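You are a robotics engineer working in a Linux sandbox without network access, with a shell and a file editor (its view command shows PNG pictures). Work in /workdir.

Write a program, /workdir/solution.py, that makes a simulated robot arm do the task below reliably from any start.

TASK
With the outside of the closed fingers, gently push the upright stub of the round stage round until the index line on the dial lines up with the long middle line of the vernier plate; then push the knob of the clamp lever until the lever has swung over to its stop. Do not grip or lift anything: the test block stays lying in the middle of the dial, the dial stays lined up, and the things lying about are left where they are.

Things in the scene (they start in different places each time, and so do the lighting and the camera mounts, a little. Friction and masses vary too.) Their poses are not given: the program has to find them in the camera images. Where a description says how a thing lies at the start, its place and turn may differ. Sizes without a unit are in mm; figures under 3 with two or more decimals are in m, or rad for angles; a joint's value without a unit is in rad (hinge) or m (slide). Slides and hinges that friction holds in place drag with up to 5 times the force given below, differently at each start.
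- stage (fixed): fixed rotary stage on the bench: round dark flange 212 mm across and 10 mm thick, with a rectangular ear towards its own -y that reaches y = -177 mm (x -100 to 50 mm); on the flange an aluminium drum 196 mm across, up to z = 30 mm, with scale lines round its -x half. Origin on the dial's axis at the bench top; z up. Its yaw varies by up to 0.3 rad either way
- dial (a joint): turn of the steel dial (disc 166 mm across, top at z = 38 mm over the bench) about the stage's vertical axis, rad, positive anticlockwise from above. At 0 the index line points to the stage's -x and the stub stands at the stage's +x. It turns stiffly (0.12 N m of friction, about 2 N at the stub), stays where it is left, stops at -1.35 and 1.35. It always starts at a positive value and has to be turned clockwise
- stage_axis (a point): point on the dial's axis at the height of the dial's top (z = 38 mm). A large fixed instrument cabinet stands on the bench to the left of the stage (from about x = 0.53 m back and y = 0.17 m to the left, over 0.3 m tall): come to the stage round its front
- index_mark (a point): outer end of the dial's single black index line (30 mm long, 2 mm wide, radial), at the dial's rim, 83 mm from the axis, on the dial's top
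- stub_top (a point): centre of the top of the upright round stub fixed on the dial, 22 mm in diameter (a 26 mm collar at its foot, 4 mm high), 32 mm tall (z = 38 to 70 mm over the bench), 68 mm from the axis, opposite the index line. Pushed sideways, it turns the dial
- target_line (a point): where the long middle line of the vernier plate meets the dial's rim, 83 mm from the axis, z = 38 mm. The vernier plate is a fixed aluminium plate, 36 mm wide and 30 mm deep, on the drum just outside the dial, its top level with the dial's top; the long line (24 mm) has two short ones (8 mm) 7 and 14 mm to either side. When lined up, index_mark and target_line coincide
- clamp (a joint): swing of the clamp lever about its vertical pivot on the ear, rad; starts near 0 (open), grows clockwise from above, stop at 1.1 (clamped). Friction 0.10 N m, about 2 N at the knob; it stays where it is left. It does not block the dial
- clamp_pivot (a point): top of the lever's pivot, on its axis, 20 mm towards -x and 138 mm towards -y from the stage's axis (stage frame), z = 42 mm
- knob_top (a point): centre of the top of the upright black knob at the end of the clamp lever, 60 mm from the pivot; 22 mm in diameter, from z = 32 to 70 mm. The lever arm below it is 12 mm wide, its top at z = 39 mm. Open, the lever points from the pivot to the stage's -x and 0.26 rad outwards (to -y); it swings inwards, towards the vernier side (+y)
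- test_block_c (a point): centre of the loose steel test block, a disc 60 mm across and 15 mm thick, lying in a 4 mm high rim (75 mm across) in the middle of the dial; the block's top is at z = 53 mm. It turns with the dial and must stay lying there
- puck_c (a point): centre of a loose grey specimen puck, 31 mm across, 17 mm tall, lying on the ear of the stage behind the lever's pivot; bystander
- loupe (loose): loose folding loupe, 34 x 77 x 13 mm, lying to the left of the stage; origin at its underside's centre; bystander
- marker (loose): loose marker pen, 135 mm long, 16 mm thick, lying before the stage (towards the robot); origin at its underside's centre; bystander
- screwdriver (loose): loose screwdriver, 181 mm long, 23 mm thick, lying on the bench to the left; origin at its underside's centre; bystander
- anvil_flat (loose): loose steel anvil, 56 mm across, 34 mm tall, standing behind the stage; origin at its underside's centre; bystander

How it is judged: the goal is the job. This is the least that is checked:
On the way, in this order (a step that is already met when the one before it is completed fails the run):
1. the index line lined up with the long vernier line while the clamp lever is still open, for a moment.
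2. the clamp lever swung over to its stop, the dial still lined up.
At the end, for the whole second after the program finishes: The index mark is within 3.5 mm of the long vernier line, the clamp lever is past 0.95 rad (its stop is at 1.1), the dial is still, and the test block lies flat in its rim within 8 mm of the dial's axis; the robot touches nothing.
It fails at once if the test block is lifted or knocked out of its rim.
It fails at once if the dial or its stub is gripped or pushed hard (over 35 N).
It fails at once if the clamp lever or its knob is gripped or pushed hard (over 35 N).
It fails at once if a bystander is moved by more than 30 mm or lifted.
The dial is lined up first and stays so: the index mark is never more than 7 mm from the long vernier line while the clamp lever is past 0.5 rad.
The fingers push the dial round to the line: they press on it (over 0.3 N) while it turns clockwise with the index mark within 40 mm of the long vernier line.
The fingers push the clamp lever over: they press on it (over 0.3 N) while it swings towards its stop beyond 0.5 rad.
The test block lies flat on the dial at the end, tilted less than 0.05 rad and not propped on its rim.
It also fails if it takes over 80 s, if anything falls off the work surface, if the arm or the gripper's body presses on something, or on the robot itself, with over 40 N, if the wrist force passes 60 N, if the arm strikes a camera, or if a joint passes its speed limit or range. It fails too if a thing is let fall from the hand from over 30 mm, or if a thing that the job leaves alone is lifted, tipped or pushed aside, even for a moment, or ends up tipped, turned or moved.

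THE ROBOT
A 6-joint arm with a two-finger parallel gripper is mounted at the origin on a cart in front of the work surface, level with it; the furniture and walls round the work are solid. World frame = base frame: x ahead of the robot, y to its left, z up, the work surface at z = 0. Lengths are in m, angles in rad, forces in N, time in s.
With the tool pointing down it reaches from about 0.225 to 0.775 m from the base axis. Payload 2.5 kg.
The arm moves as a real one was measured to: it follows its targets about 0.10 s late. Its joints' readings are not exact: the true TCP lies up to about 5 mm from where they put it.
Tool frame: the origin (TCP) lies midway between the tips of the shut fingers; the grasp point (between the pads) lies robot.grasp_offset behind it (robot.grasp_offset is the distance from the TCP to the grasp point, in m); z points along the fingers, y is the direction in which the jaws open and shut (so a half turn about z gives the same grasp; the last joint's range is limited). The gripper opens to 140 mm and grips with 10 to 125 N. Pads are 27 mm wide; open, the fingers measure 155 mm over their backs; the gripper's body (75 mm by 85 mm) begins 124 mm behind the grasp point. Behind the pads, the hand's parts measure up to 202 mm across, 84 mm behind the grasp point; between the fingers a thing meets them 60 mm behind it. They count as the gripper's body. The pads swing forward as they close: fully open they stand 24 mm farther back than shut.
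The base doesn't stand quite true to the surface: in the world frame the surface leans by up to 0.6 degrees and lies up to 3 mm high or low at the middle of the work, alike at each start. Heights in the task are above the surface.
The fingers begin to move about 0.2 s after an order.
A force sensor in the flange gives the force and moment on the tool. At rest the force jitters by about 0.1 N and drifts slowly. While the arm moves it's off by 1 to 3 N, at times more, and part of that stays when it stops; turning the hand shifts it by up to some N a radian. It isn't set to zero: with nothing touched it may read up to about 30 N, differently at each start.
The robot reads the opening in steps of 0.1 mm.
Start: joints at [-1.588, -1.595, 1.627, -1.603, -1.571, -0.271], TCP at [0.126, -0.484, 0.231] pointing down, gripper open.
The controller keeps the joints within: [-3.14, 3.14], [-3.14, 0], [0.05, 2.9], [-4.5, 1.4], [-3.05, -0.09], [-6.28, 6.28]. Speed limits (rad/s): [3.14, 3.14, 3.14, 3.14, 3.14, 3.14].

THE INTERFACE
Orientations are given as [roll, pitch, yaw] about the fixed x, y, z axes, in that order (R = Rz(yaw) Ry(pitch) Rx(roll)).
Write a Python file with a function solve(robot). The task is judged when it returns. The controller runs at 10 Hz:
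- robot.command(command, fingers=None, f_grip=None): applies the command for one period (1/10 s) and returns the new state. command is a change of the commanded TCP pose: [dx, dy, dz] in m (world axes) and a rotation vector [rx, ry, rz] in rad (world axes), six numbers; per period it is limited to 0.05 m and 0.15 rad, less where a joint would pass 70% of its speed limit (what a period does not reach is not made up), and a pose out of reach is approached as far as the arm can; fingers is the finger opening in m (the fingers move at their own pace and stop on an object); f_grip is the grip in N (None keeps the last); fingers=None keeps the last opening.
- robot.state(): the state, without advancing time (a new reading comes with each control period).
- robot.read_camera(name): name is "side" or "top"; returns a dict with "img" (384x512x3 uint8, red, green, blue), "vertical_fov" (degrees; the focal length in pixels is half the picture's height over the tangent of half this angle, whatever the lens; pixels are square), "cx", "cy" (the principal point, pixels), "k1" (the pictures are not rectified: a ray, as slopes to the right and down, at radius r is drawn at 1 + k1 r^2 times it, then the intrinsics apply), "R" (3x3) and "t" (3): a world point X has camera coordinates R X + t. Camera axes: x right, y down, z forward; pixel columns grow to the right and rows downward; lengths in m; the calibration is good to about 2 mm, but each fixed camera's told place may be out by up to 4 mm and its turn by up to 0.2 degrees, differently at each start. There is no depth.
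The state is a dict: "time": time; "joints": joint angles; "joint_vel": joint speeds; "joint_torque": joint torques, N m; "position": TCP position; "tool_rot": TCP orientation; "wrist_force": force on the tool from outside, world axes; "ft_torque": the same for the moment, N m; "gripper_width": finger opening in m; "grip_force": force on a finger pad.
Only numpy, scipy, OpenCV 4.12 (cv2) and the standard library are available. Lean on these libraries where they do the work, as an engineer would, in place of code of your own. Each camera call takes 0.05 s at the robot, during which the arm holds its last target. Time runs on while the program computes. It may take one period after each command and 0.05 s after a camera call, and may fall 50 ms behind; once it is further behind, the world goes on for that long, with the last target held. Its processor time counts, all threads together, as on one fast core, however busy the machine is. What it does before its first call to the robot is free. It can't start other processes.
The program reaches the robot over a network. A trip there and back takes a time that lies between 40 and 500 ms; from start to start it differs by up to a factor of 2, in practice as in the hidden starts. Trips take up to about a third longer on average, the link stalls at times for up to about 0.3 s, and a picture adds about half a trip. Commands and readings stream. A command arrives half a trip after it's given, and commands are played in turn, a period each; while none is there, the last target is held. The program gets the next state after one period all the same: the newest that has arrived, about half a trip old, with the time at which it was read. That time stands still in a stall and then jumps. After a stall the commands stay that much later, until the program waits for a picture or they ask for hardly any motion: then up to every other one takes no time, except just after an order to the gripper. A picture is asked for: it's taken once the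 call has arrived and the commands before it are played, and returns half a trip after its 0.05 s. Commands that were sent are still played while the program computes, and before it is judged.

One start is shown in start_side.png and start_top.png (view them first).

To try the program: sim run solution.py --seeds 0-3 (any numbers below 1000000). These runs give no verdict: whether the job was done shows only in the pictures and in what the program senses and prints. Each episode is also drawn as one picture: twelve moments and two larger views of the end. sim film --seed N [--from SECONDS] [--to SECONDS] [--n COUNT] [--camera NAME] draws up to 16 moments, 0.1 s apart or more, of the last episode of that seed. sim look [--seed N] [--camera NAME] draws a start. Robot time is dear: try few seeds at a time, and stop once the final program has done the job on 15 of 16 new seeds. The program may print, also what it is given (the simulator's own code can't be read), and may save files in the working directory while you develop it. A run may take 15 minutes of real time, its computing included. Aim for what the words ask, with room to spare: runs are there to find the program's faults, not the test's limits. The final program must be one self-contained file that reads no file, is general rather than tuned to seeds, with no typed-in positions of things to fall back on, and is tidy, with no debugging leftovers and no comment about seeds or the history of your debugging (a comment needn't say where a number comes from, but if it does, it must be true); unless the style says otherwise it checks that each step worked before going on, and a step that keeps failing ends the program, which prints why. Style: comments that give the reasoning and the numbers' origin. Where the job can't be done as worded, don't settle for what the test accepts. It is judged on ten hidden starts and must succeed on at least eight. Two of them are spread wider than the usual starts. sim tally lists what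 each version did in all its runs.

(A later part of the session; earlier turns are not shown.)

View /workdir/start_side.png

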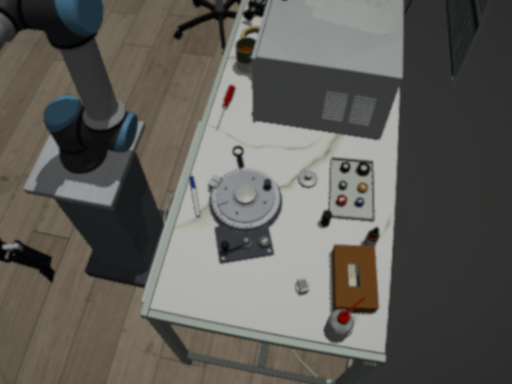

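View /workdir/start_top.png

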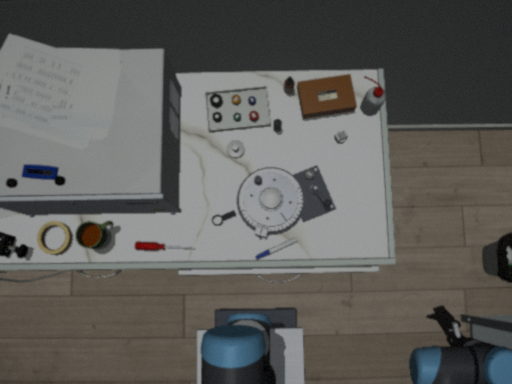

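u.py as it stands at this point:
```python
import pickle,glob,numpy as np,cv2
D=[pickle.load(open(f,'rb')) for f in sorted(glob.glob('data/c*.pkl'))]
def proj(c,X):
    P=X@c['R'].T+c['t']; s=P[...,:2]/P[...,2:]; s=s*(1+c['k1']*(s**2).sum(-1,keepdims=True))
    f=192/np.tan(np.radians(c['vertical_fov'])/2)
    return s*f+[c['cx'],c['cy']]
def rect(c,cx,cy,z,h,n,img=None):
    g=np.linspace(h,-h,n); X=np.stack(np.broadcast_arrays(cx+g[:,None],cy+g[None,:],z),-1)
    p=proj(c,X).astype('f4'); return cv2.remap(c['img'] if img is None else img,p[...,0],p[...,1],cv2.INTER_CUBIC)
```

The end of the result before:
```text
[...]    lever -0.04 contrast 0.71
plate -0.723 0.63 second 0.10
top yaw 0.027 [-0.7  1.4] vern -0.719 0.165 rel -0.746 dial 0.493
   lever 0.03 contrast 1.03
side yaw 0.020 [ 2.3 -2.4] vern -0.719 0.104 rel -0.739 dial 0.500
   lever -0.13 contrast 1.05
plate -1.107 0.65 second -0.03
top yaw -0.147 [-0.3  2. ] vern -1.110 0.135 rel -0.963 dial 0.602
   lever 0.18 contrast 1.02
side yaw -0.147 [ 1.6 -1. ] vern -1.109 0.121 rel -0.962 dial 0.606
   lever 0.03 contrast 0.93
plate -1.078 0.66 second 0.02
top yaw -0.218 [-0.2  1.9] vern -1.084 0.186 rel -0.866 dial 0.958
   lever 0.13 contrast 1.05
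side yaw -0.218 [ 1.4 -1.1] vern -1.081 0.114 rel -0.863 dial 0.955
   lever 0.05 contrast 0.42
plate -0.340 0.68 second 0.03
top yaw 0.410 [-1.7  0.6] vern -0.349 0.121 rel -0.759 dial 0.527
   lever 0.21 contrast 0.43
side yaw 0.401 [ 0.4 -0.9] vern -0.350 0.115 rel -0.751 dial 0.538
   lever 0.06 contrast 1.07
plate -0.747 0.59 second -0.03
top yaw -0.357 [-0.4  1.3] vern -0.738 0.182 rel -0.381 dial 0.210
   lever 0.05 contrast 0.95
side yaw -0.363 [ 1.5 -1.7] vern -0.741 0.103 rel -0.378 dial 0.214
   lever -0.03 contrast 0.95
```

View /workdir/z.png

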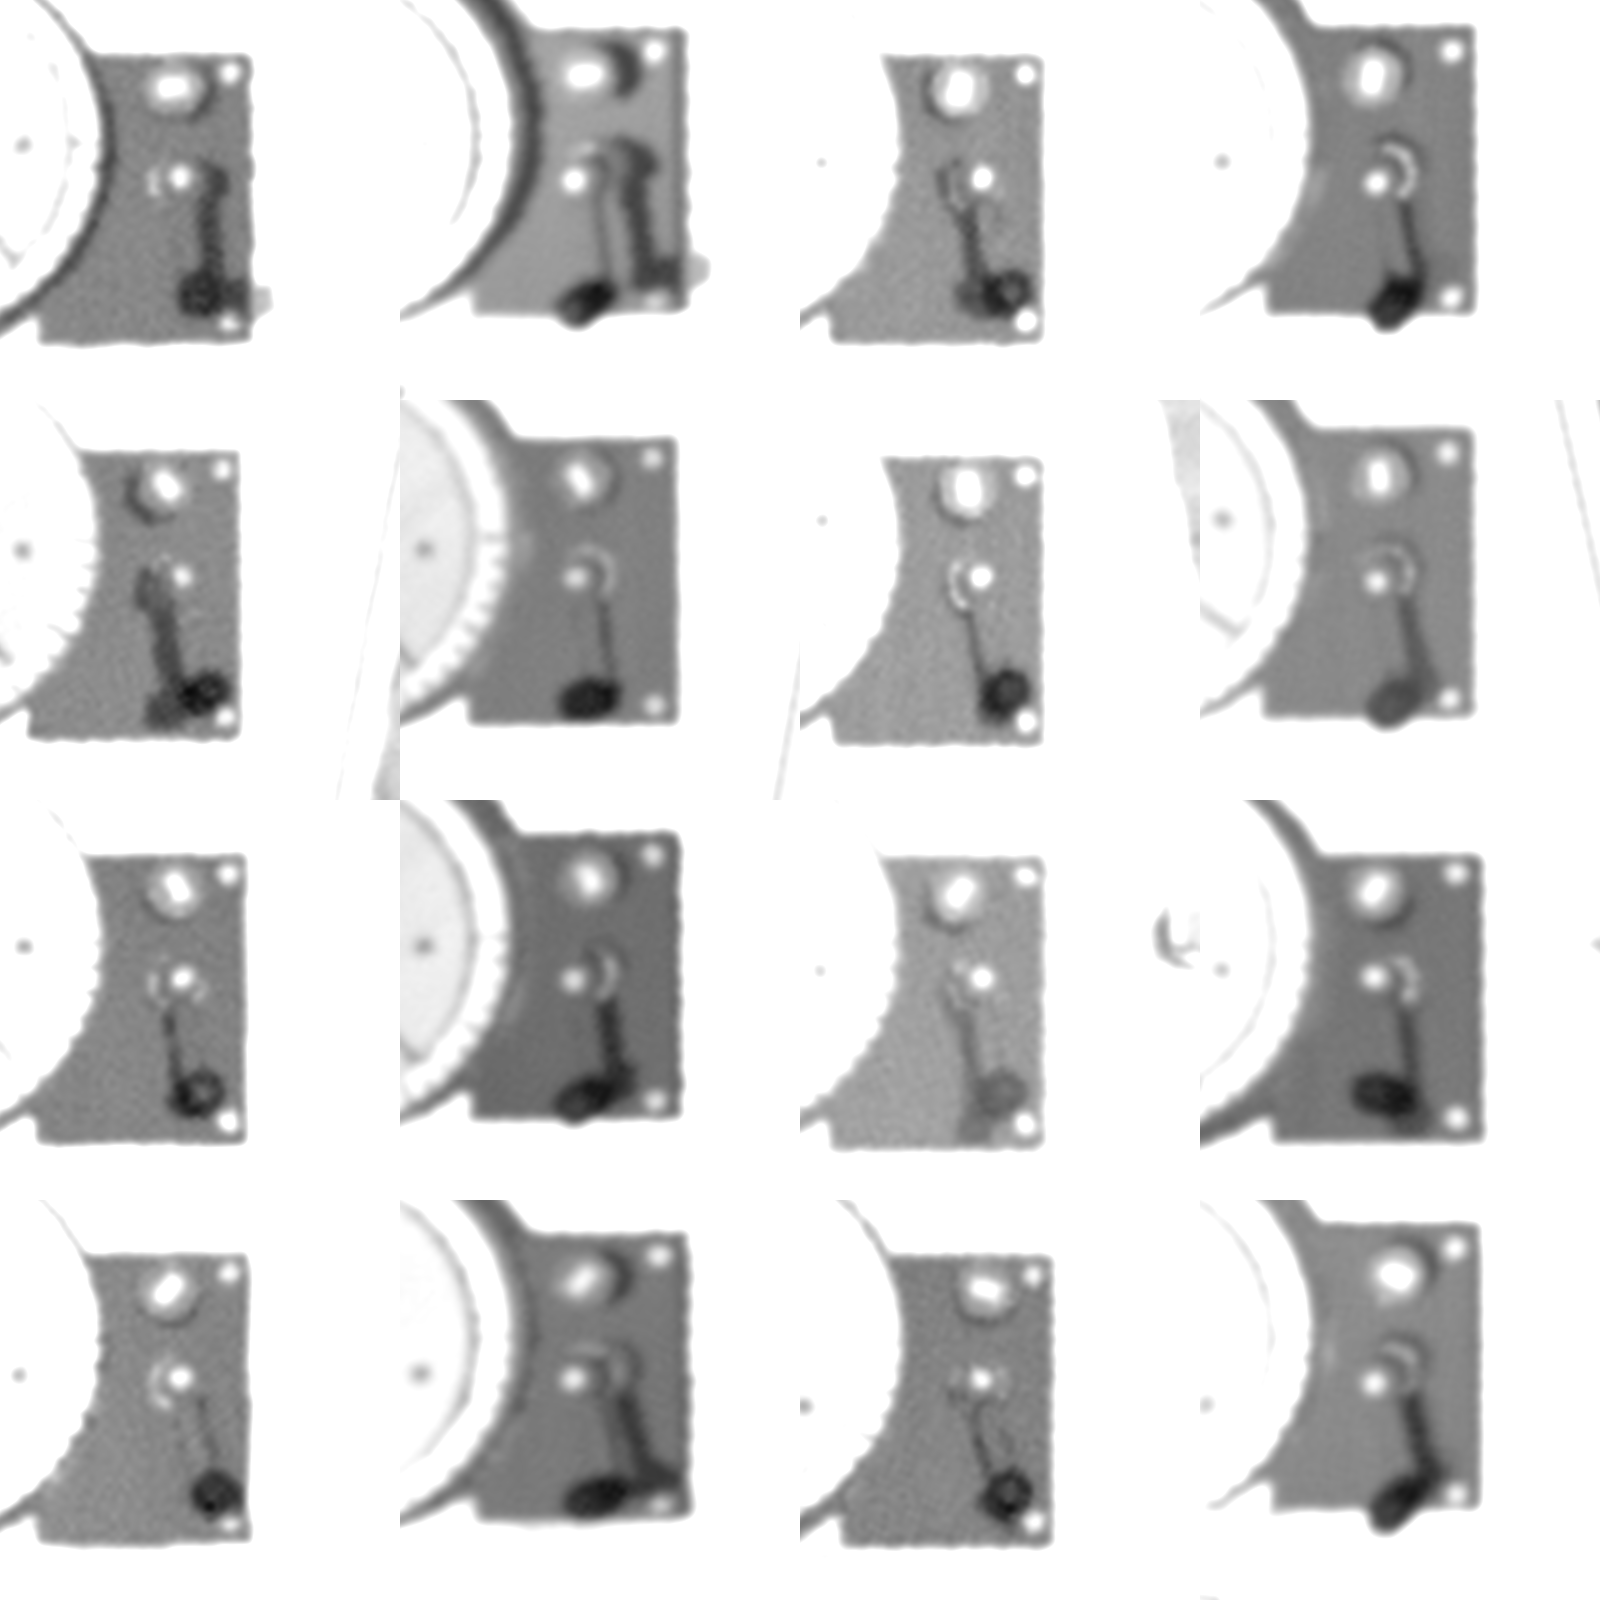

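```bash
cd /workdir; cat > part_vis.py <<'E'
import cv2
import numpy as np
from scipy import ndimage, optimize

# Stage geometry from the task description (m, rad).
DIAL_Z = 0.038
EAR_Z = 0.010
DRUM_R, FLANGE_R = 0.098, 0.106
EAR_X0, EAR_X1, EAR_Y = -0.100, 0.050, -0.177
INDEX_R = 0.083
STUB_ARM = 0.068
POST_R = 0.011                  # stub and knob alike
POST_TOP = 0.070
PIVOT = np.array([-0.020, -0.138])
KNOB_ARM = 0.060
LEVER_OPEN = np.pi + 0.26       # bearing of the open lever in the stage's frame
LEVER_STOP = 1.1
# Measured in the pictures: the dial has four dark holes, at 45 degrees to the index line.
HOLE_R = 0.060


class Failed(Exception):
    """A step did not work; the message says why."""


def unit(angle):
    return np.stack([np.cos(angle), np.sin(angle)], -1)


def turned(points, angle):
    c, s = np.cos(angle), np.sin(angle)
    return np.asarray(points) @ np.array([[c, s], [-s, c]])


def grid(xs, ys):
    return np.stack(np.meshgrid(xs, ys, indexing="ij"), -1)


# ---------------------------------------------------------------- seeing

class View:
    """A picture that is read at world points.

    It holds log brightness, so differences are contrasts whatever the lighting.
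    """

    def __init__(self, robot, name, frames=1):
        shots = [robot.read_camera(name) for _ in range(frames)]
        self.camera = shots[0]
        grey = np.mean([shot["img"] for shot in shots], axis=(0, 3))
        self.spline = ndimage.spline_filter(np.log(grey + 5.0))

    def at(self, xy, z=DIAL_Z):
        cam = self.camera
        p = xy @ cam["R"][:, :2].T + z * cam["R"][:, 2] + cam["t"]
        slope = p[..., :2] / p[..., 2:]
        slope = slope * (1 + cam["k1"] * (slope ** 2).sum(-1, keepdims=True))
        focal = self.spline.shape[0] / 2 / np.tan(np.radians(cam["vertical_fov"]) / 2)
        uv = slope * focal + [cam["cx"], cam["cy"]]
        values = ndimage.map_coordinates(self.spline, uv.reshape(-1, 2).T[::-1],
                                         prefilter=False, mode="mirror")
        return values.reshape(uv.shape[:-1])

    def line_contrast(self, axis, bearing, r0, r1):
        """How much darker a radial line is than the metal 4 mm (over a pixel) to either side."""
        bearing = np.asarray(bearing)[..., None]
        p = axis[..., None, :] + np.linspace(r0, r1, 8)[:, None] * unit(bearing)
        side = 0.004 * unit(bearing + np.pi / 2)
        return ((self.at(p + side) + self.at(p - side)) / 2 - self.at(p)).mean(-1)

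    def index_contrast(self, axis, dial):
        """The index line spans 53 to 83 mm; its blurred ends are left out."""
        return self.line_contrast(axis, dial + np.pi, 0.056, 0.078)

    def hole_contrasts(self, axis, dial):
        bearings = np.asarray(dial)[..., None] + np.pi / 4 + np.arange(4) * np.pi / 2
        holes = axis[..., None, :] + HOLE_R * unit(bearings)
        ring = 0.006 * unit(np.arange(8) * np.pi / 4)
        return self.at(holes[..., None, :] + ring).mean(-1) - self.at(holes)


def find_stage(view):
    """Rough axis and yaw: match the dark flange ring and ear over all the arm's reach ahead."""
    step, half = 0.004, 55      # the template holds the ear's far corner, 203 mm out
    xs, ys = np.arange(0.1, 1.0, step), np.arange(-0.6, 0.6, step)
    plan = view.at(grid(xs, ys), 2 * EAR_Z).astype(np.float32)
    span = np.arange(-half, half + 1) * step
    best = (0.0, None, None)
    for yaw in np.arange(-0.7, 0.71, 0.05):
        x, y = np.moveaxis(turned(grid(span, span), -yaw), -1, 0)
        r = np.hypot(x, y)
        body = (r < FLANGE_R) | ((x > EAR_X0) & (x < EAR_X1) & (y > EAR_Y) & (y < 0))
        bright = ~body | (r < DRUM_R)
        mask = ndimage.binary_dilation(body, iterations=4)
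        match = cv2.matchTemplate(plan, bright.astype(np.float32), cv2.TM_CCOEFF_NORMED,
                                  mask=mask.astype(np.float32))
        _, score, _, (j, i) = cv2.minMaxLoc(np.nan_to_num(match, posinf=0, neginf=0))
        if score > best[0]:
            best = (score, np.array([xs[i + half], ys[j + half]]), yaw)
    if best[0] < 0.45:          # the stage scores 0.7 to 0.8
        raise Failed("the stage is not to be seen in the top picture")
    return best[1:]


def refine_pose(score, xy, angle, arm):
    """Maximise score(xy, angle); the unknowns are scaled to mm of travel at radius `arm`."""
    scale = 1000 * np.array([1, 1, arm])

    def cost(q):
        q = q / scale
        return -score(q[:2], q[2])

    q = optimize.minimize(cost, np.append(xy, angle) * scale).x / scale
    return q[:2], q[2]


def fit_dial(view, rough_axis, yaw):
    """The axis and the stub's bearing, from the four holes and the index line."""
    def score(axis, dial):
        return view.hole_contrasts(axis, dial).sum(-1) + 2 * view.index_contrast(axis, dial)

    shifts = np.arange(-0.018, 0.0181, 0.003)   # the cameras may disagree by about this much
    axes = (rough_axis + grid(shifts, shifts)).reshape(-1, 1, 2)
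    dials = yaw + np.arange(-0.1, 1.45, 0.04)   # the dial starts between 0 and its stop
    scores = score(axes, dials[None])
    i, j = np.unravel_index(scores.argmax(), scores.shape)
    return refine_pose(score, axes[i, 0], dials[j], HOLE_R)


def fit_yaw(view, axis, rough_yaw):
    """The stage's yaw from the ear's three edges; a free shift absorbs their shadows."""
    edges = [((EAR_X0 + 0.005, EAR_Y), (EAR_X1 - 0.005, EAR_Y), (0, -0.003)),
             ((EAR_X0, -0.070), (EAR_X0, EAR_Y + 0.007), (-0.003, 0)),
             ((EAR_X1, -0.105), (EAR_X1, EAR_Y + 0.007), (0.003, 0))]
    outside = np.vstack([np.linspace(a, b, 25) + out for a, b, out in edges])
    inside = np.vstack([np.linspace(a, b, 25) - out for a, b, out in edges])

    def score(xy, yaw):
        return (view.at(xy + turned(outside, yaw), EAR_Z)
                - view.at(xy + turned(inside, yaw), EAR_Z)).mean()

    return refine_pose(score, axis, rough_yaw, -EAR_Y)[1]


def find_plate(view, axis, yaw):
    """Rough goal for the stub's bearing: the 36 mm plate is a bright gap in the dark flange ring."""
    goals = yaw + np.arange(-1.4, 0.6, 0.01)
    ring = axis + (DRUM_R + FLANGE_R) / 2 * unit(goals + np.pi)

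    def brightness(offsets):
        along = offsets[:, None] * unit(goals + np.pi / 2)[:, None]
        return view.at(ring[:, None] + along).mean(-1)

    gap = (brightness(np.linspace(-0.015, 0.015, 11))
           - brightness(np.array([-0.028, -0.025, -0.022, 0.022, 0.025, 0.028])))
    return goals[gap.argmax()]


def fit_vernier(view, axis, rough_goal):
    """The stub's bearing when lined up, from the part of the long line beyond the short ones."""
    goals = rough_goal + np.arange(-0.06, 0.06, 0.001)
    contrast = view.line_contrast(axis, goals + np.pi, 0.091, 0.104)
    return goals[contrast.argmax()], contrast.max()

E
cat > rec.py <<'E'

_solve = solve
def solve(robot):
    import pickle
    class Rec:
        grasp_offset = robot.grasp_offset
        def __init__(s): s.log=[]; s.pics=[]
        def state(s): return robot.state()
        def command(s,c,fingers=None,f_grip=None):
            st=robot.command(c,fingers,f_grip); s.log.append((np.array(c),st)); return st
        def read_camera(s,n):
            p=robot.read_camera(n); s.pics.append((n,len(s.log),p)); return p
    r=Rec()
    try: _solve(r)
    finally:
        name='r%d'%(abs(r.pics[0][2]['t'][0])*1e7); print(name)
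        pickle.dump((r.log,r.pics),open('/workdir/data/%s.pkl'%name,'wb'))
E
cat > exp.py <<'E'
class Arm:
    def __init__(s,robot):
        s.r=robot; st=robot.state(); s.p=np.append(st['position'],st['tool_rot'][2])
    def step(s,p):
        d=p-s.p; s.p=p; s.st=s.r.command([*d[:3],0,0,d[3]],fingers=0.0,f_grip=60); return s.st
    def move(s,p,v,w=.8):
        p0=s.p; n=int(np.ceil(max(np.linalg.norm((p-p0)[:3])/v,abs(p-p0)[3]/w)*15))+1
        for u in np.linspace(0,1,n+1)[1:]: s.step(p0+(p-p0)*u*u*(3-2*u))
    def hold(s,n):
        for _ in range(n): s.step(s.p)
def solve(robot):
    top,side=View(robot,'top'),View(robot,'side')
    c,yaw=find_stage(top)
    (c1,a1),(c2,a2)=fit_dial(top,c,yaw),fit_dial(side,c,yaw)
    yaw=fit_yaw(top,c1,yaw); g,_=fit_vernier(top,c1,find_plate(top,c1,yaw)); c=(c1+c2)/2
    print(c1,c2,a1,a2,yaw,g,robot.state()['time'])
    arm=Arm(robot)
    def pose(c,R,a,z,flip=0,back=.021): return np.array([*(c+R*unit(a)+back*unit(a+np.pi/2)),z,a-flip])
    a=a1+.28
    arm.move(pose(c,.068,a,.16),.3); arm.move(pose(c,.068,a,.054),.08); arm.hold(5)
    print(arm.p,arm.st['position'],arm.st['tool_rot'])
    for e in (g+.6,g+.4,g+.2,g+.1):
        for x in np.linspace(a,e,int((a-e)/.03)+2)[1:]: arm.step(pose(c,.068,x,.054))
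        a=e; arm.hold(3)
        for n,cc in (('top',c1),('side',c2)):
            v=View(robot,n); A=a+np.arange(-.25,.25,.002); s=v.index_contrast(cc,A)
            print(n,'cmd %.3f seen %.3f (%.2f) off mm %.1f'%(a,A[s.argmax()],s.max(),(A[s.argmax()]-a)*68),len(robot.log))
    arm.move(pose(c,.068,a+.1,.054),.03); arm.move(pose(c,.068,a+.1,.11),.1)
    piv=c+turned(PIVOT,yaw); b=yaw+LEVER_OPEN
    arm.move(pose(piv,.06,b+.3,.11,np.pi),.15);arm.move(pose(piv,.06,b+.3,.054,np.pi),.06); arm.hold(6)
    f0=arm.st['wrist_force']; L=-.3; print('lever from',len(robot.log))
    while L<1.3:
        L+=.025 if L<.85 else .005
        st=arm.step(pose(piv,.06,b-L,.054,np.pi))
        if np.linalg.norm(st['wrist_force']-f0)>14: break
    arm.hold(5); print('stop',L,len(robot.log))
    arm.move(pose(piv,.06,b-L+.2,.054,np.pi),.03); arm.move(pose(piv,.06,b-L+.2,.15,np.pi),.1)
    View(robot,'top'),View(robot,'side')
    arm.move(arm.p+[-.05,-.2,.05,0],.2);View(robot,'top'),View(robot,'side')
E
cat part_vis.py exp.py rec.py > dev.py; sim run dev.py --seeds 0-1
```

```text
seed 0: ran (40.01 s, 0.98 s of it while the program computed)
  peaks (forces smoothed over 0.04 s; joint_speed as a share of its limit): {'wrist_N': 30.27, 'joint_speed': 0.31}
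  printed:
    [ 0.52684077 -0.01982087] [ 0.52254541 -0.01891529] 0.5209267582348379 0.5213177426176288 0.02749638908872707 -0.7185036109112721 1.3583
    [0.55694589 0.04407289 0.054      0.80092676] [0.55695868 0.0440697  0.05404263] [ 3.14156481e+00 -2.94585817e-05  8.00928001e-01]
    top cmd -0.119 seen -0.033 (0.23) off mm 5.8 101
    side cmd -0.119 seen -0.035 (0.15) off mm 5.7 101
    top cmd -0.319 seen -0.237 (0.19) off mm 5.6 111
    side cmd -0.319 seen -0.239 (0.11) off mm 5.4 111
    top cmd -0.519 seen -0.429 (0.17) off mm 6.1 121
    side cmd -0.519 seen -0.427 (0.12) off mm 6.3 121
    top cmd -0.619 seen -0.525 (0.18) off mm 6.4 128
    side cmd -0.619 seen -0.525 (0.12) off mm 6.4 128
    lever from 187
    stop 1.204999999999996 309
    r300562
seed 1: ran (40.98 s, 1.06 s of it while the program computed)
  peaks (forces smoothed over 0.04 s; joint_speed as a share of its limit): {'wrist_N': 13.36, 'joint_speed': 0.29}
  printed:
    [ 0.52307801 -0.17802922] [ 0.52886109 -0.18632346] 0.8829850928979052 0.8807441153454539 0.1784165682316022 -0.514583431768397 1.4167
    [ 0.53366061 -0.11142432  0.054       1.16298509] [ 0.53362287 -0.1115014   0.0540241 ] [-3.14158305e+00  2.72566616e-05  1.16293200e+00]
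    top cmd 0.085 seen 0.149 (0.21) off mm 4.4 113
    side cmd 0.085 seen 0.149 (0.14) off mm 4.4 113
    top cmd -0.115 seen -0.049 (0.20) off mm 4.5 123
    side cmd -0.115 seen -0.041 (0.13) off mm 5.0 123
    top cmd -0.315 seen -0.235 (0.17) off mm 5.4 133
    side cmd -0.315 seen -0.231 (0.13) off mm 5.7 133
    top cmd -0.415 seen -0.329 (0.18) off mm 5.8 140
    side cmd -0.415 seen -0.329 (0.14) off mm 5.8 140
    lever from 199
    stop 1.1799999999999966 316
    r369703
seed 0 drawn, picture: /workdir/pics/film_10_0.png
seed 1 drawn, picture: /workdir/pics/film_10_1.png
2 run
```

View /workdir/pics/film_10_0.png

```bash
cd /workdir; cat > an.py <<'E'
import sys,pickle
from u import *
import matplotlib; matplotlib.use('Agg'); import matplotlib.pyplot as plt
E
cat > an.py <<'E'
import sys,pickle
from u import *
np.set_printoptions(precision=2,suppress=True,linewidth=160)
rows=[]
for nm,c,l0 in (('r300562',(.525,-.04),187),('r369703',(.525,-.2),199)):
    log,pics=pickle.load(open('data/%s.pkl'%nm,'rb'))
    cmd=np.cumsum([x[0][:3] for x in log],0)+[.12555,-.48398,.23118]
    f0=log[l0-1][1]['wrist_force']
    for i in list(range(55,130,4))+list(range(l0,l0+60,4))+list(range(l0+90,l0+135)):
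        s=log[i][1]; print(i,'%.2f'%s['time'],s['wrist_force']-f0,(cmd[i]-s['position'])*1e3,'%.1f'%(s['gripper_width']*1e3),s['grip_force'])
    for n in ('top','side'):
        P=[p for m,_,p in pics if m==n]
        rows.append(np.hstack([rect(P[k],*c,.038,.19,380)[...,::-1] for k in (1,3,4,5,6)]))
cv2.imwrite('z.png',np.vstack(rows))
E
python an.py
```

View /workdir/z.png

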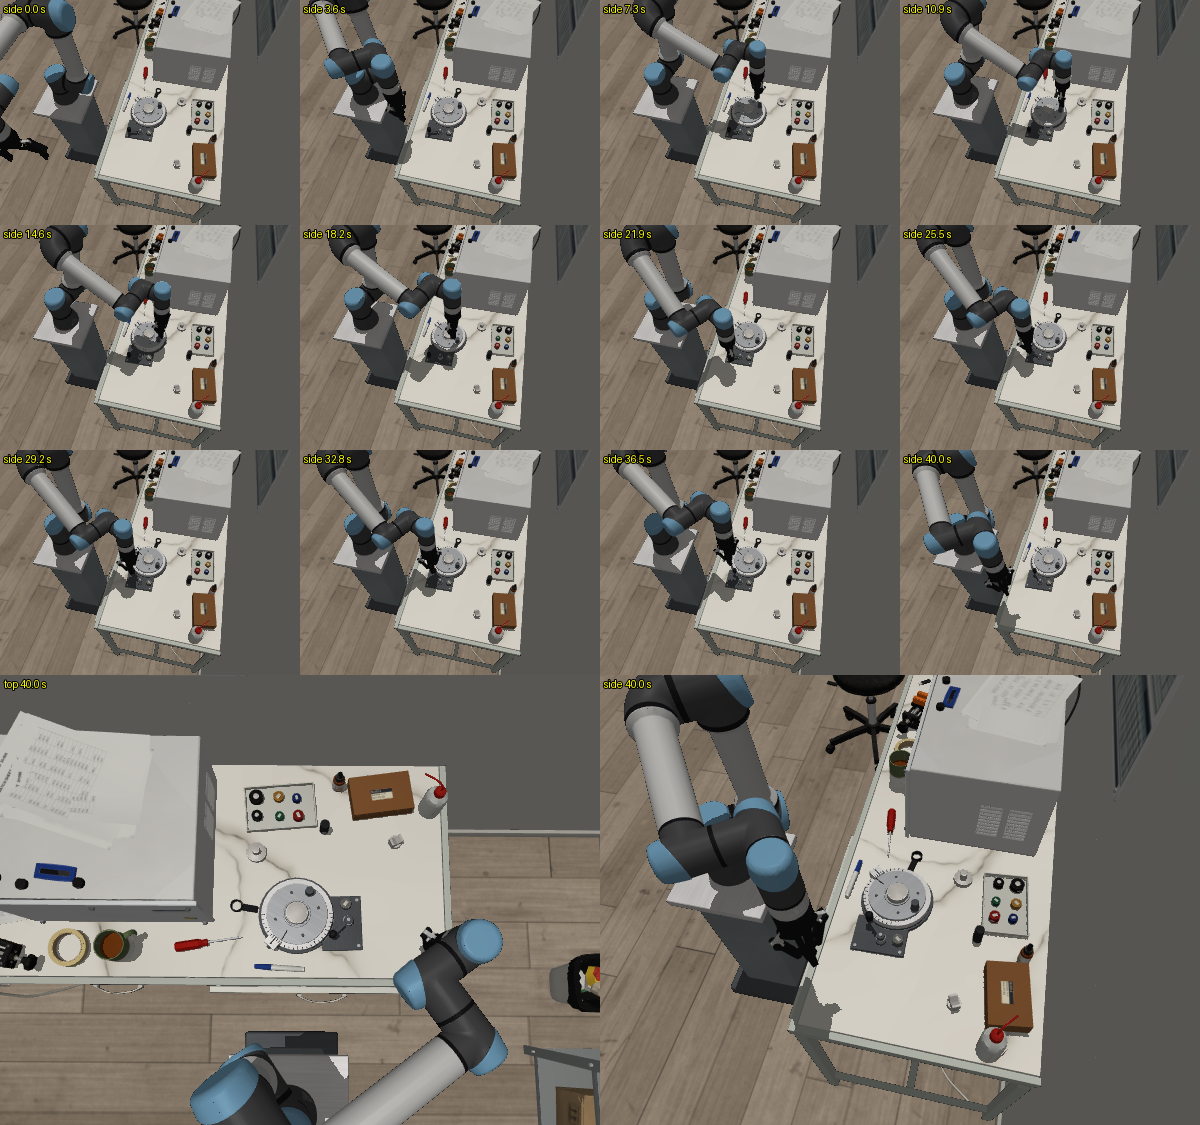

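```text
55 6.94 [ 0.4  -1.6   0.03] [  0.01   0.03 -13.83] 0.0 0.0
59 7.36 [ 0.66 -1.87 -0.29] [ 0.02 -0.01 -7.05] 0.0 0.0
63 7.76 [ 0.98 -1.13 -0.64] [ 0.07  0.01 -0.08] 0.0 0.0
67 8.16 [ 1.06 -1.28 -0.5 ] [ 1.85 -0.95 -0.03] 0.0 0.0
71 8.55 [ 0.05 -0.79 -0.85] [ 3.45 -2.28 -0.03] 0.0 0.0
75 8.96 [-0.61 -0.84 -0.7 ] [ 3.06 -2.58 -0.01] 0.0 0.0
79 9.36 [-3.63  4.46  2.27] [ 3.   -3.27  0.05] -0.0 2.2161320596933365
83 9.75 [-4.48  3.96  2.13] [ 3.05 -4.08  0.07] -0.0 2.122328281402588
87 10.14 [-3.94  6.3   1.91] [ 2.67 -4.54  0.  ] -0.0 2.0616522431373596
91 10.56 [-3.59  7.01  2.36] [ 2.04 -4.53  0.04] -0.0 2.0498187839984894
95 10.94 [-2.6   7.9   1.32] [ 1.58 -5.12  0.02] -0.0 2.055901363492012
99 11.36 [-1.91  8.74  1.22] [ 0.3  -1.08  0.01] -0.0 1.9783193618059158
103 12.15 [-0.05  9.49  0.87] [ 0.65 -4.47  0.01] -0.0 2.1192477643489838
107 12.55 [ 1.23 10.94  0.82] [ 0.12 -4.55  0.03] -0.0 2.21268430352211
111 13.32 [ 2.26 10.47 -0.06] [-0.06 -2.73  0.02] -0.0 2.0930834859609604
115 13.72 [ 3.78 11.09 -1.18] [-0.63 -4.34 -0.01] -0.0 2.381199896335602
119 14.12 [ 5.83 10.73 -1.73] [-0.33 -0.8  -0.05] -0.0 2.3738759011030197
123 14.90 [ 6.74 10.36 -2.42] [-1.22 -3.84 -0.05] -0.0 2.5584324449300766
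127 15.31 [ 8.11  9.91 -2.73] [-0.42 -0.48 -0.05] -0.0 2.508355602622032
187 21.68 [ 0.12  0.02 -0.06] [-1.25  0.96 -0.01] -0.0 0.0
191 22.07 [ 0.36 -0.15 -0.17] [-2.93  2.66 -0.06] -0.0 0.0
195 22.48 [ 0.2   0.37 -0.51] [-3.07  3.41 -0.02] -0.0 0.0
199 22.88 [ 0.64  2.16 -0.7 ] [-2.98  3.99 -0.03] -0.0 0.0
203 23.27 [ 0.13  2.02 -1.  ] [-2.58  4.26 -0.03] -0.0 0.0
207 23.68 [ 2.8  -4.36 -4.97] [-2.36  5.33 -0.18] -0.0 3.479955765651539
211 24.06 [ 2.55 -4.1  -5.48] [-1.85  5.89 -0.17] -0.0 3.6212096514645964
215 24.48 [ 0.58 -4.11 -3.62] [-1.28  6.51 -0.14] -0.0 3.742174777435139
219 24.88 [-0.62 -3.14 -2.76] [-0.55  6.63 -0.1 ] -0.0 3.8880821806378663
223 25.28 [-1.63 -3.12 -1.44] [ 0.18  6.68 -0.07] -0.0 4.001281843520701
227 25.68 [-3.34 -1.68 -0.55] [ 0.89  6.62 -0.03] -0.0 4.087446662597358
231 26.07 [-3.19 -0.74  0.51] [1.56 6.6  0.03] -0.0 4.138165900949389
235 26.48 [-3.59  0.45  1.05] [1.15 2.63 0.06] -0.0 4.144298457540572
239 26.88 [-3.85  0.56  0.73] [1.04 1.86 0.05] -0.0 4.066024152562022
243 27.28 [-2.98  1.33  0.53] [1.05 1.92 0.04] -0.0 4.059403779683635
277 30.68 [-2.53  2.53  1.67] [1.33 1.86 0.11] -0.0 3.95904922275804
278 30.78 [-2.33  3.01  1.67] [1.35 1.86 0.09] -0.0 3.954360260395333
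279 30.88 [-2.43  2.55  1.79] [1.35 1.88 0.08] -0.0 3.950224727159366
280 30.98 [-2.43  2.47  1.74] [1.34 1.85 0.09] -0.0 3.9452111965510994
281 31.07 [-2.58  2.38  1.48] [1.36 1.86 0.08] -0.0 3.940852746600285
282 31.18 [-2.17  2.65  1.51] [1.4  1.84 0.13] -0.0 3.935573981143534
283 31.28 [-1.82  2.93  1.06] [1.37 1.85 0.1 ] -0.0 3.9308148622512817
284 31.38 [-2.01  2.85  1.17] [1.37 1.83 0.08] -0.0 3.925734981894493
285 31.48 [-2.15  2.76  1.49] [1.41 1.82 0.11] -0.0 3.920758921885863
286 31.57 [-2.36  2.57  1.4 ] [1.42 1.85 0.12] -0.0 3.916128227720037
287 31.67 [-2.03  2.79  1.37] [1.41 1.86 0.1 ] -0.0 3.9113265357445925
288 31.78 [-1.86  2.99  1.26] [1.4  1.79 0.11] -0.0 3.9052173087839037
289 31.82 [-1.76  2.87  1.57] [1.51 2.01 0.11] -0.0 3.9035309152677655
290 31.82 [-1.76  2.87  1.57] [1.66 2.29 0.11] -0.0 3.9035309152677655
291 32.08 [-1.64  3.03  1.32] [1.41 1.78 0.1 ] -0.0 3.8892098469659686
292 32.18 [-1.61  2.74  1.49] [1.4  1.78 0.11] -0.0 3.8838480971753597
293 32.28 [-2.18  2.22  1.32] [1.43 1.82 0.1 ] -0.0 4.361133137717843
294 32.38 [-3.27  1.28  1.54] [1.56 1.99 0.11] -0.0 5.065047286916524
295 32.48 [-4.17  0.36  1.85] [1.65 2.16 0.1 ] -0.0 5.7113020098768175
296 32.58 [-5.04 -0.97  1.78] [1.8  2.27 0.15] -0.0 6.4802574017085135
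297 32.68 [-6.15 -2.41  2.36] [1.86 2.45 0.1 ] -0.0 7.1955247689038515
298 32.78 [-7.24 -3.41  2.91] [2.01 2.58 0.12] -0.0 7.930016554892063
299 32.88 [-8.3  -4.45  2.88] [2.1  2.75 0.11] -0.0 8.674790533259511
300 32.98 [-9.41 -5.3   3.24] [2.22 2.9  0.11] -0.0 9.361332789994776
301 33.08 [-10.23  -6.34   3.55] [2.35 3.02 0.14] -0.0 10.180174531415105
302 33.18 [-10.95  -7.21   3.9 ] [2.44 3.18 0.13] -0.0 10.941621634574403
303 33.28 [-12.06  -8.27   3.66] [2.58 3.35 0.13] -0.0 11.710129065904766
304 33.38 [-13.08  -9.38   3.98] [2.53 3.21 0.14] -0.0 12.478933464735746
305 33.48 [-14.14 -10.24   4.19] [2.51 3.07 0.21] -0.0 13.250629738904536
306 33.58 [-15.07 -11.43   4.15] [2.44 3.01 0.17] -0.1 13.960143224248895
307 33.68 [-16.15 -12.68   4.5 ] [2.39 2.89 0.18] -0.1 14.735148054314777
308 33.78 [-16.5  -12.78   4.37] [2.39 2.86 0.18] -0.1 14.880213979049586
309 33.88 [-16.62 -12.92   4.56] [2.13 2.39 0.19] -0.1 14.88619334064424
310 33.98 [-16.32 -12.62   4.67] [1.46 1.18 0.17] -0.1 14.782175256405026
311 34.08 [-14.64 -10.7    4.67] [ 0.61 -0.45  0.18] -0.1 13.603378934785724
312 34.17 [-11.56  -6.27   4.18] [-0.32 -2.08  0.15] -0.0 10.737894696212607
313 34.27 [-5.84  0.87  3.23] [-1.12 -3.48  0.14] -0.0 6.370108129922301
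314 34.38 [1.37 7.29 0.4 ] [-1.69 -4.21  0.07] -0.0 1.1795292858732864
315 34.47 [ 5.05  7.51 -0.67] [-2.07 -4.01 -0.03] -0.0 0.0
316 34.58 [ 4.6   7.21 -0.77] [-1.21 -2.31 -0.03] -0.0 0.0
317 34.68 [4.42 7.66 0.11] [-0.44 -0.94  1.1 ] -0.0 0.0
318 34.78 [ 4.75  7.52 -0.65] [-0.07 -0.19  4.08] -0.0 0.0
319 34.88 [ 4.4   7.79 -0.95] [ 0.06 -0.04  7.99] -0.0 0.0
320 34.98 [ 4.3   7.1  -1.78] [ 0.08 -0.01 11.67] -0.0 0.0
321 35.08 [ 4.93  6.44 -1.56] [ 0.07 -0.03 14.73] -0.0 0.0
55 7.01 [-1.88  0.   -0.21] [ -0.04   0.   -14.15] 0.0 0.0
59 7.41 [-2.2  -0.3   0.02] [ -0.06   0.03 -16.1 ] 0.0 0.0
63 7.82 [-2.42  0.32  0.67] [ -0.03   0.02 -12.8 ] 0.0 0.0
67 8.22 [-1.6   0.86 -1.2 ] [ 0.01 -0.   -5.6 ] 0.0 0.0
71 8.62 [-2.1   0.26 -0.27] [ 0.01  0.01 -0.01] 0.0 0.0
75 9.02 [-2.23 -0.14 -0.71] [ 3.9  -0.52 -0.03] 0.0 0.0
79 9.42 [-1.87  0.51 -1.19] [ 4.23 -1.03 -0.03] 0.0 0.0
83 9.82 [-0.96  0.11 -0.24] [ 4.06 -1.58 -0.03] 0.0 0.0
87 10.21 [-6.29  1.98  3.77] [ 4.54 -2.4   0.04] -0.0 3.0286359786987305
91 10.62 [-6.21  1.48  3.08] [ 4.21 -2.64  0.06] -0.0 2.858433946967125
95 11.02 [-6.46  1.92  3.02] [ 3.98 -3.15  0.2 ] -0.0 2.8075142204761505
99 11.43 [-5.67  2.02  1.99] [ 3.45 -3.51  0.21] -0.0 2.769252061843872
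103 11.82 [-5.62  2.26  2.61] [ 3.19 -4.06  0.24] -0.0 2.6985541731119156
107 12.22 [-4.16  3.07  2.49] [ 2.7  -4.44  0.27] -0.0 2.7081993967294693
111 12.62 [-3.43  2.86  2.54] [ 0.8  -1.07  0.29] -0.0 2.573513612151146
115 13.43 [-3.53  3.2   2.06] [ 1.84 -4.41  0.22] -0.0 2.6840485632419586
119 13.83 [-1.79  3.12  0.97] [ 1.34 -4.74  0.24] -0.0 2.6936162263154984
123 14.66 [-1.54  3.07  1.37] [ 0.78 -2.82  0.23] -0.0 2.5689585506916046
127 15.06 [-0.27  3.46  0.99] [ 0.64 -5.15  0.26] -0.0 2.788400799036026
199 23.07 [0.05 0.26 0.14] [-1.4   0.8  -0.05] -0.0 0.0
203 23.48 [ 0.66 -0.63 -0.63] [-2.68  1.88 -0.  ] -0.0 0.0
207 23.88 [ 1.23 -0.55 -0.98] [-2.49  2.08  0.  ] -0.0 0.0
211 24.28 [ 1.8  -1.39 -0.51] [-2.29  2.35 -0.01] -0.0 0.0
215 24.68 [ 2.07 -1.1  -0.61] [-2.06  2.55 -0.02] -0.0 0.0
219 25.08 [ 4.61 -4.01 -1.55] [-1.83  2.84 -0.04] -0.0 1.4856343274004757
223 25.47 [ 5.01 -7.49 -3.77] [-1.86  3.76 -0.18] -0.0 2.69144581805449
227 25.88 [ 4.32 -7.8  -4.05] [-1.28  3.73 -0.16] -0.0 2.7524793113116175
231 26.28 [ 3.77 -9.25 -3.61] [-0.84  3.89 -0.14] -0.0 2.8166008950211108
235 26.68 [ 2.45 -9.46 -2.75] [-0.4   4.01 -0.11] -0.0 2.884814834687859
239 27.08 [  1.62 -10.07  -2.83] [-0.08  5.32 -0.07] -0.0 2.901498010614887
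243 27.48 [  0.32 -10.33  -2.61] [ 0.45  5.81 -0.09] -0.0 3.005920626455918
247 27.88 [-0.25 -9.8  -1.96] [0.63 2.   0.01] -0.0 3.0292901827488095
251 28.27 [ -0.33 -10.53  -1.81] [ 0.63  1.77 -0.04] -0.0 3.0123954301234335
255 28.68 [-0.86 -9.96 -1.86] [ 0.67  1.73 -0.05] -0.0 3.0244169966317713
289 32.08 [-2.73 -9.8  -0.88] [0.96 1.59 0.04] -0.0 3.099326096707955
290 32.18 [-2.82 -9.78 -0.58] [1.01 1.6  0.04] -0.0 3.1008099240716547
291 32.28 [ -2.73 -10.01  -0.47] [0.97 1.56 0.03] -0.0 3.10213343356736
292 32.38 [-2.78 -9.65 -0.53] [0.99 1.55 0.  ] -0.0 3.103406256996095
293 32.48 [-3.14 -9.64 -0.28] [0.99 1.57 0.01] -0.0 3.104555793106556
294 32.58 [-2.91 -9.9  -0.39] [1.02 1.59 0.02] -0.0 3.105778737226501
295 32.67 [-3.14 -9.87 -0.31] [1.02 1.58 0.03] -0.0 3.1068459211383015
296 32.78 [-3.35 -9.73 -0.04] [ 1.01  1.58 -0.  ] -0.0 3.108017456252128
297 32.88 [-3.05 -9.76  0.04] [1.03 1.56 0.03] -0.0 3.1091149512212723
298 32.98 [-3.23 -9.79  0.21] [1.06 1.58 0.03] -0.0 3.109946132171899
299 33.08 [ -3.44 -10.01  -0.11] [1.04 1.56 0.  ] -0.0 3.110920060425997
300 33.18 [ -3.15 -10.01   0.23] [1.06 1.55 0.04] -0.0 3.111879323842004
301 33.27 [-3.17 -9.94  0.01] [1.06 1.53 0.03] -0.0 3.1126489746384323
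302 33.38 [ -3.41 -10.13  -0.24] [1.09 1.53 0.03] -0.0 3.113377341069281
303 33.48 [-3.56 -9.89 -0.29] [1.07 1.46 0.07] -0.0 3.11404095729813
304 33.58 [-3.56 -9.85 -0.12] [1.09 1.51 0.04] -0.0 3.114648599876091
305 33.67 [-3.27 -9.57 -0.11] [1.11 1.51 0.06] -0.0 3.115056190872565
306 33.77 [-3.14 -9.63 -0.39] [1.11 1.49 0.07] -0.0 3.115619458258152
307 33.88 [-3.64 -9.91 -0.37] [1.1  1.47 0.06] -0.0 3.116108193062246
308 33.98 [ -3.78 -11.08  -0.54] [1.17 1.6  0.04] -0.0 3.7260416778735816
309 34.08 [ -4.33 -12.1   -0.94] [1.25 1.73 0.02] -0.0 4.330159602686763
310 34.18 [ -4.76 -13.23  -1.02] [ 1.3   1.89 -0.01] -0.0 4.9331253929995
311 34.28 [ -5.52 -14.47  -1.07] [ 1.29  1.77 -0.01] -0.0 5.539276390336454
312 34.38 [ -6.25 -15.89  -1.32] [ 1.28  1.65 -0.01] -0.0 6.148590110242367
313 34.48 [ -6.49 -16.72  -1.42] [1.27 1.55 0.  ] -0.0 6.612441851757467
314 34.58 [ -6.6  -16.71  -1.24] [1.26 1.53 0.01] -0.0 6.655593607574701
315 34.68 [ -6.61 -16.66  -1.37] [ 1.24  1.56 -0.04] -0.0 6.654239322524518
316 34.78 [ -6.62 -16.67  -1.43] [1.07 0.99 0.01] -0.0 6.6532474919222295
317 34.88 [ -6.57 -16.29  -1.3 ] [ 0.73 -0.28  0.01] -0.0 6.457863324321806
318 34.98 [ -5.59 -13.51  -0.2 ] [ 0.14 -1.89 -0.04] -0.0 5.158486207947135
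319 35.08 [-3.04 -7.58  0.84] [-0.44 -3.52  0.06] -0.0 2.3214281169930473
320 35.18 [ 2.42 -6.15 -0.54] [-1.27 -4.41  0.  ] -0.0 0.0
321 35.28 [ 2.48 -5.6  -0.89] [-1.31 -4.27 -0.01] -0.0 0.0
322 35.38 [ 2.94 -4.77 -0.99] [-1.06 -3.48 -0.02] -0.0 0.0
323 35.48 [ 3.05 -5.05  0.15] [-0.66 -2.08 -0.03] -0.0 0.0
324 35.58 [ 2.49 -5.15 -0.72] [-0.22 -0.72  1.07] -0.0 0.0
325 35.68 [ 2.88 -4.91 -0.56] [ 0.02 -0.15  3.96] -0.0 0.0
326 35.77 [ 2.69 -4.67 -0.89] [ 0.08 -0.06  7.74] -0.0 0.0
327 35.88 [ 2.72 -4.95 -1.21] [ 0.11 -0.05 10.81] -0.0 0.0
328 35.98 [ 2.33 -5.02 -0.36] [ 0.08 -0.02 13.46] -0.0 0.0
329 36.08 [ 2.37 -5.09 -1.58] [ 0.05 -0.04 15.56] -0.0 0.0
330 36.18 [ 2.14 -5.2  -0.71] [ 0.02 -0.03 17.08] -0.0 0.0
331 36.28 [ 2.59 -4.58 -1.46] [ 0.   -0.01 17.95] -0.0 0.0
332 36.38 [ 3.38 -5.9  -0.55] [-0.01  0.02 18.33] -0.0 0.0
333 36.48 [ 2.63 -5.53 -1.23] [ 0.    0.02 18.84] -0.0 0.0
```

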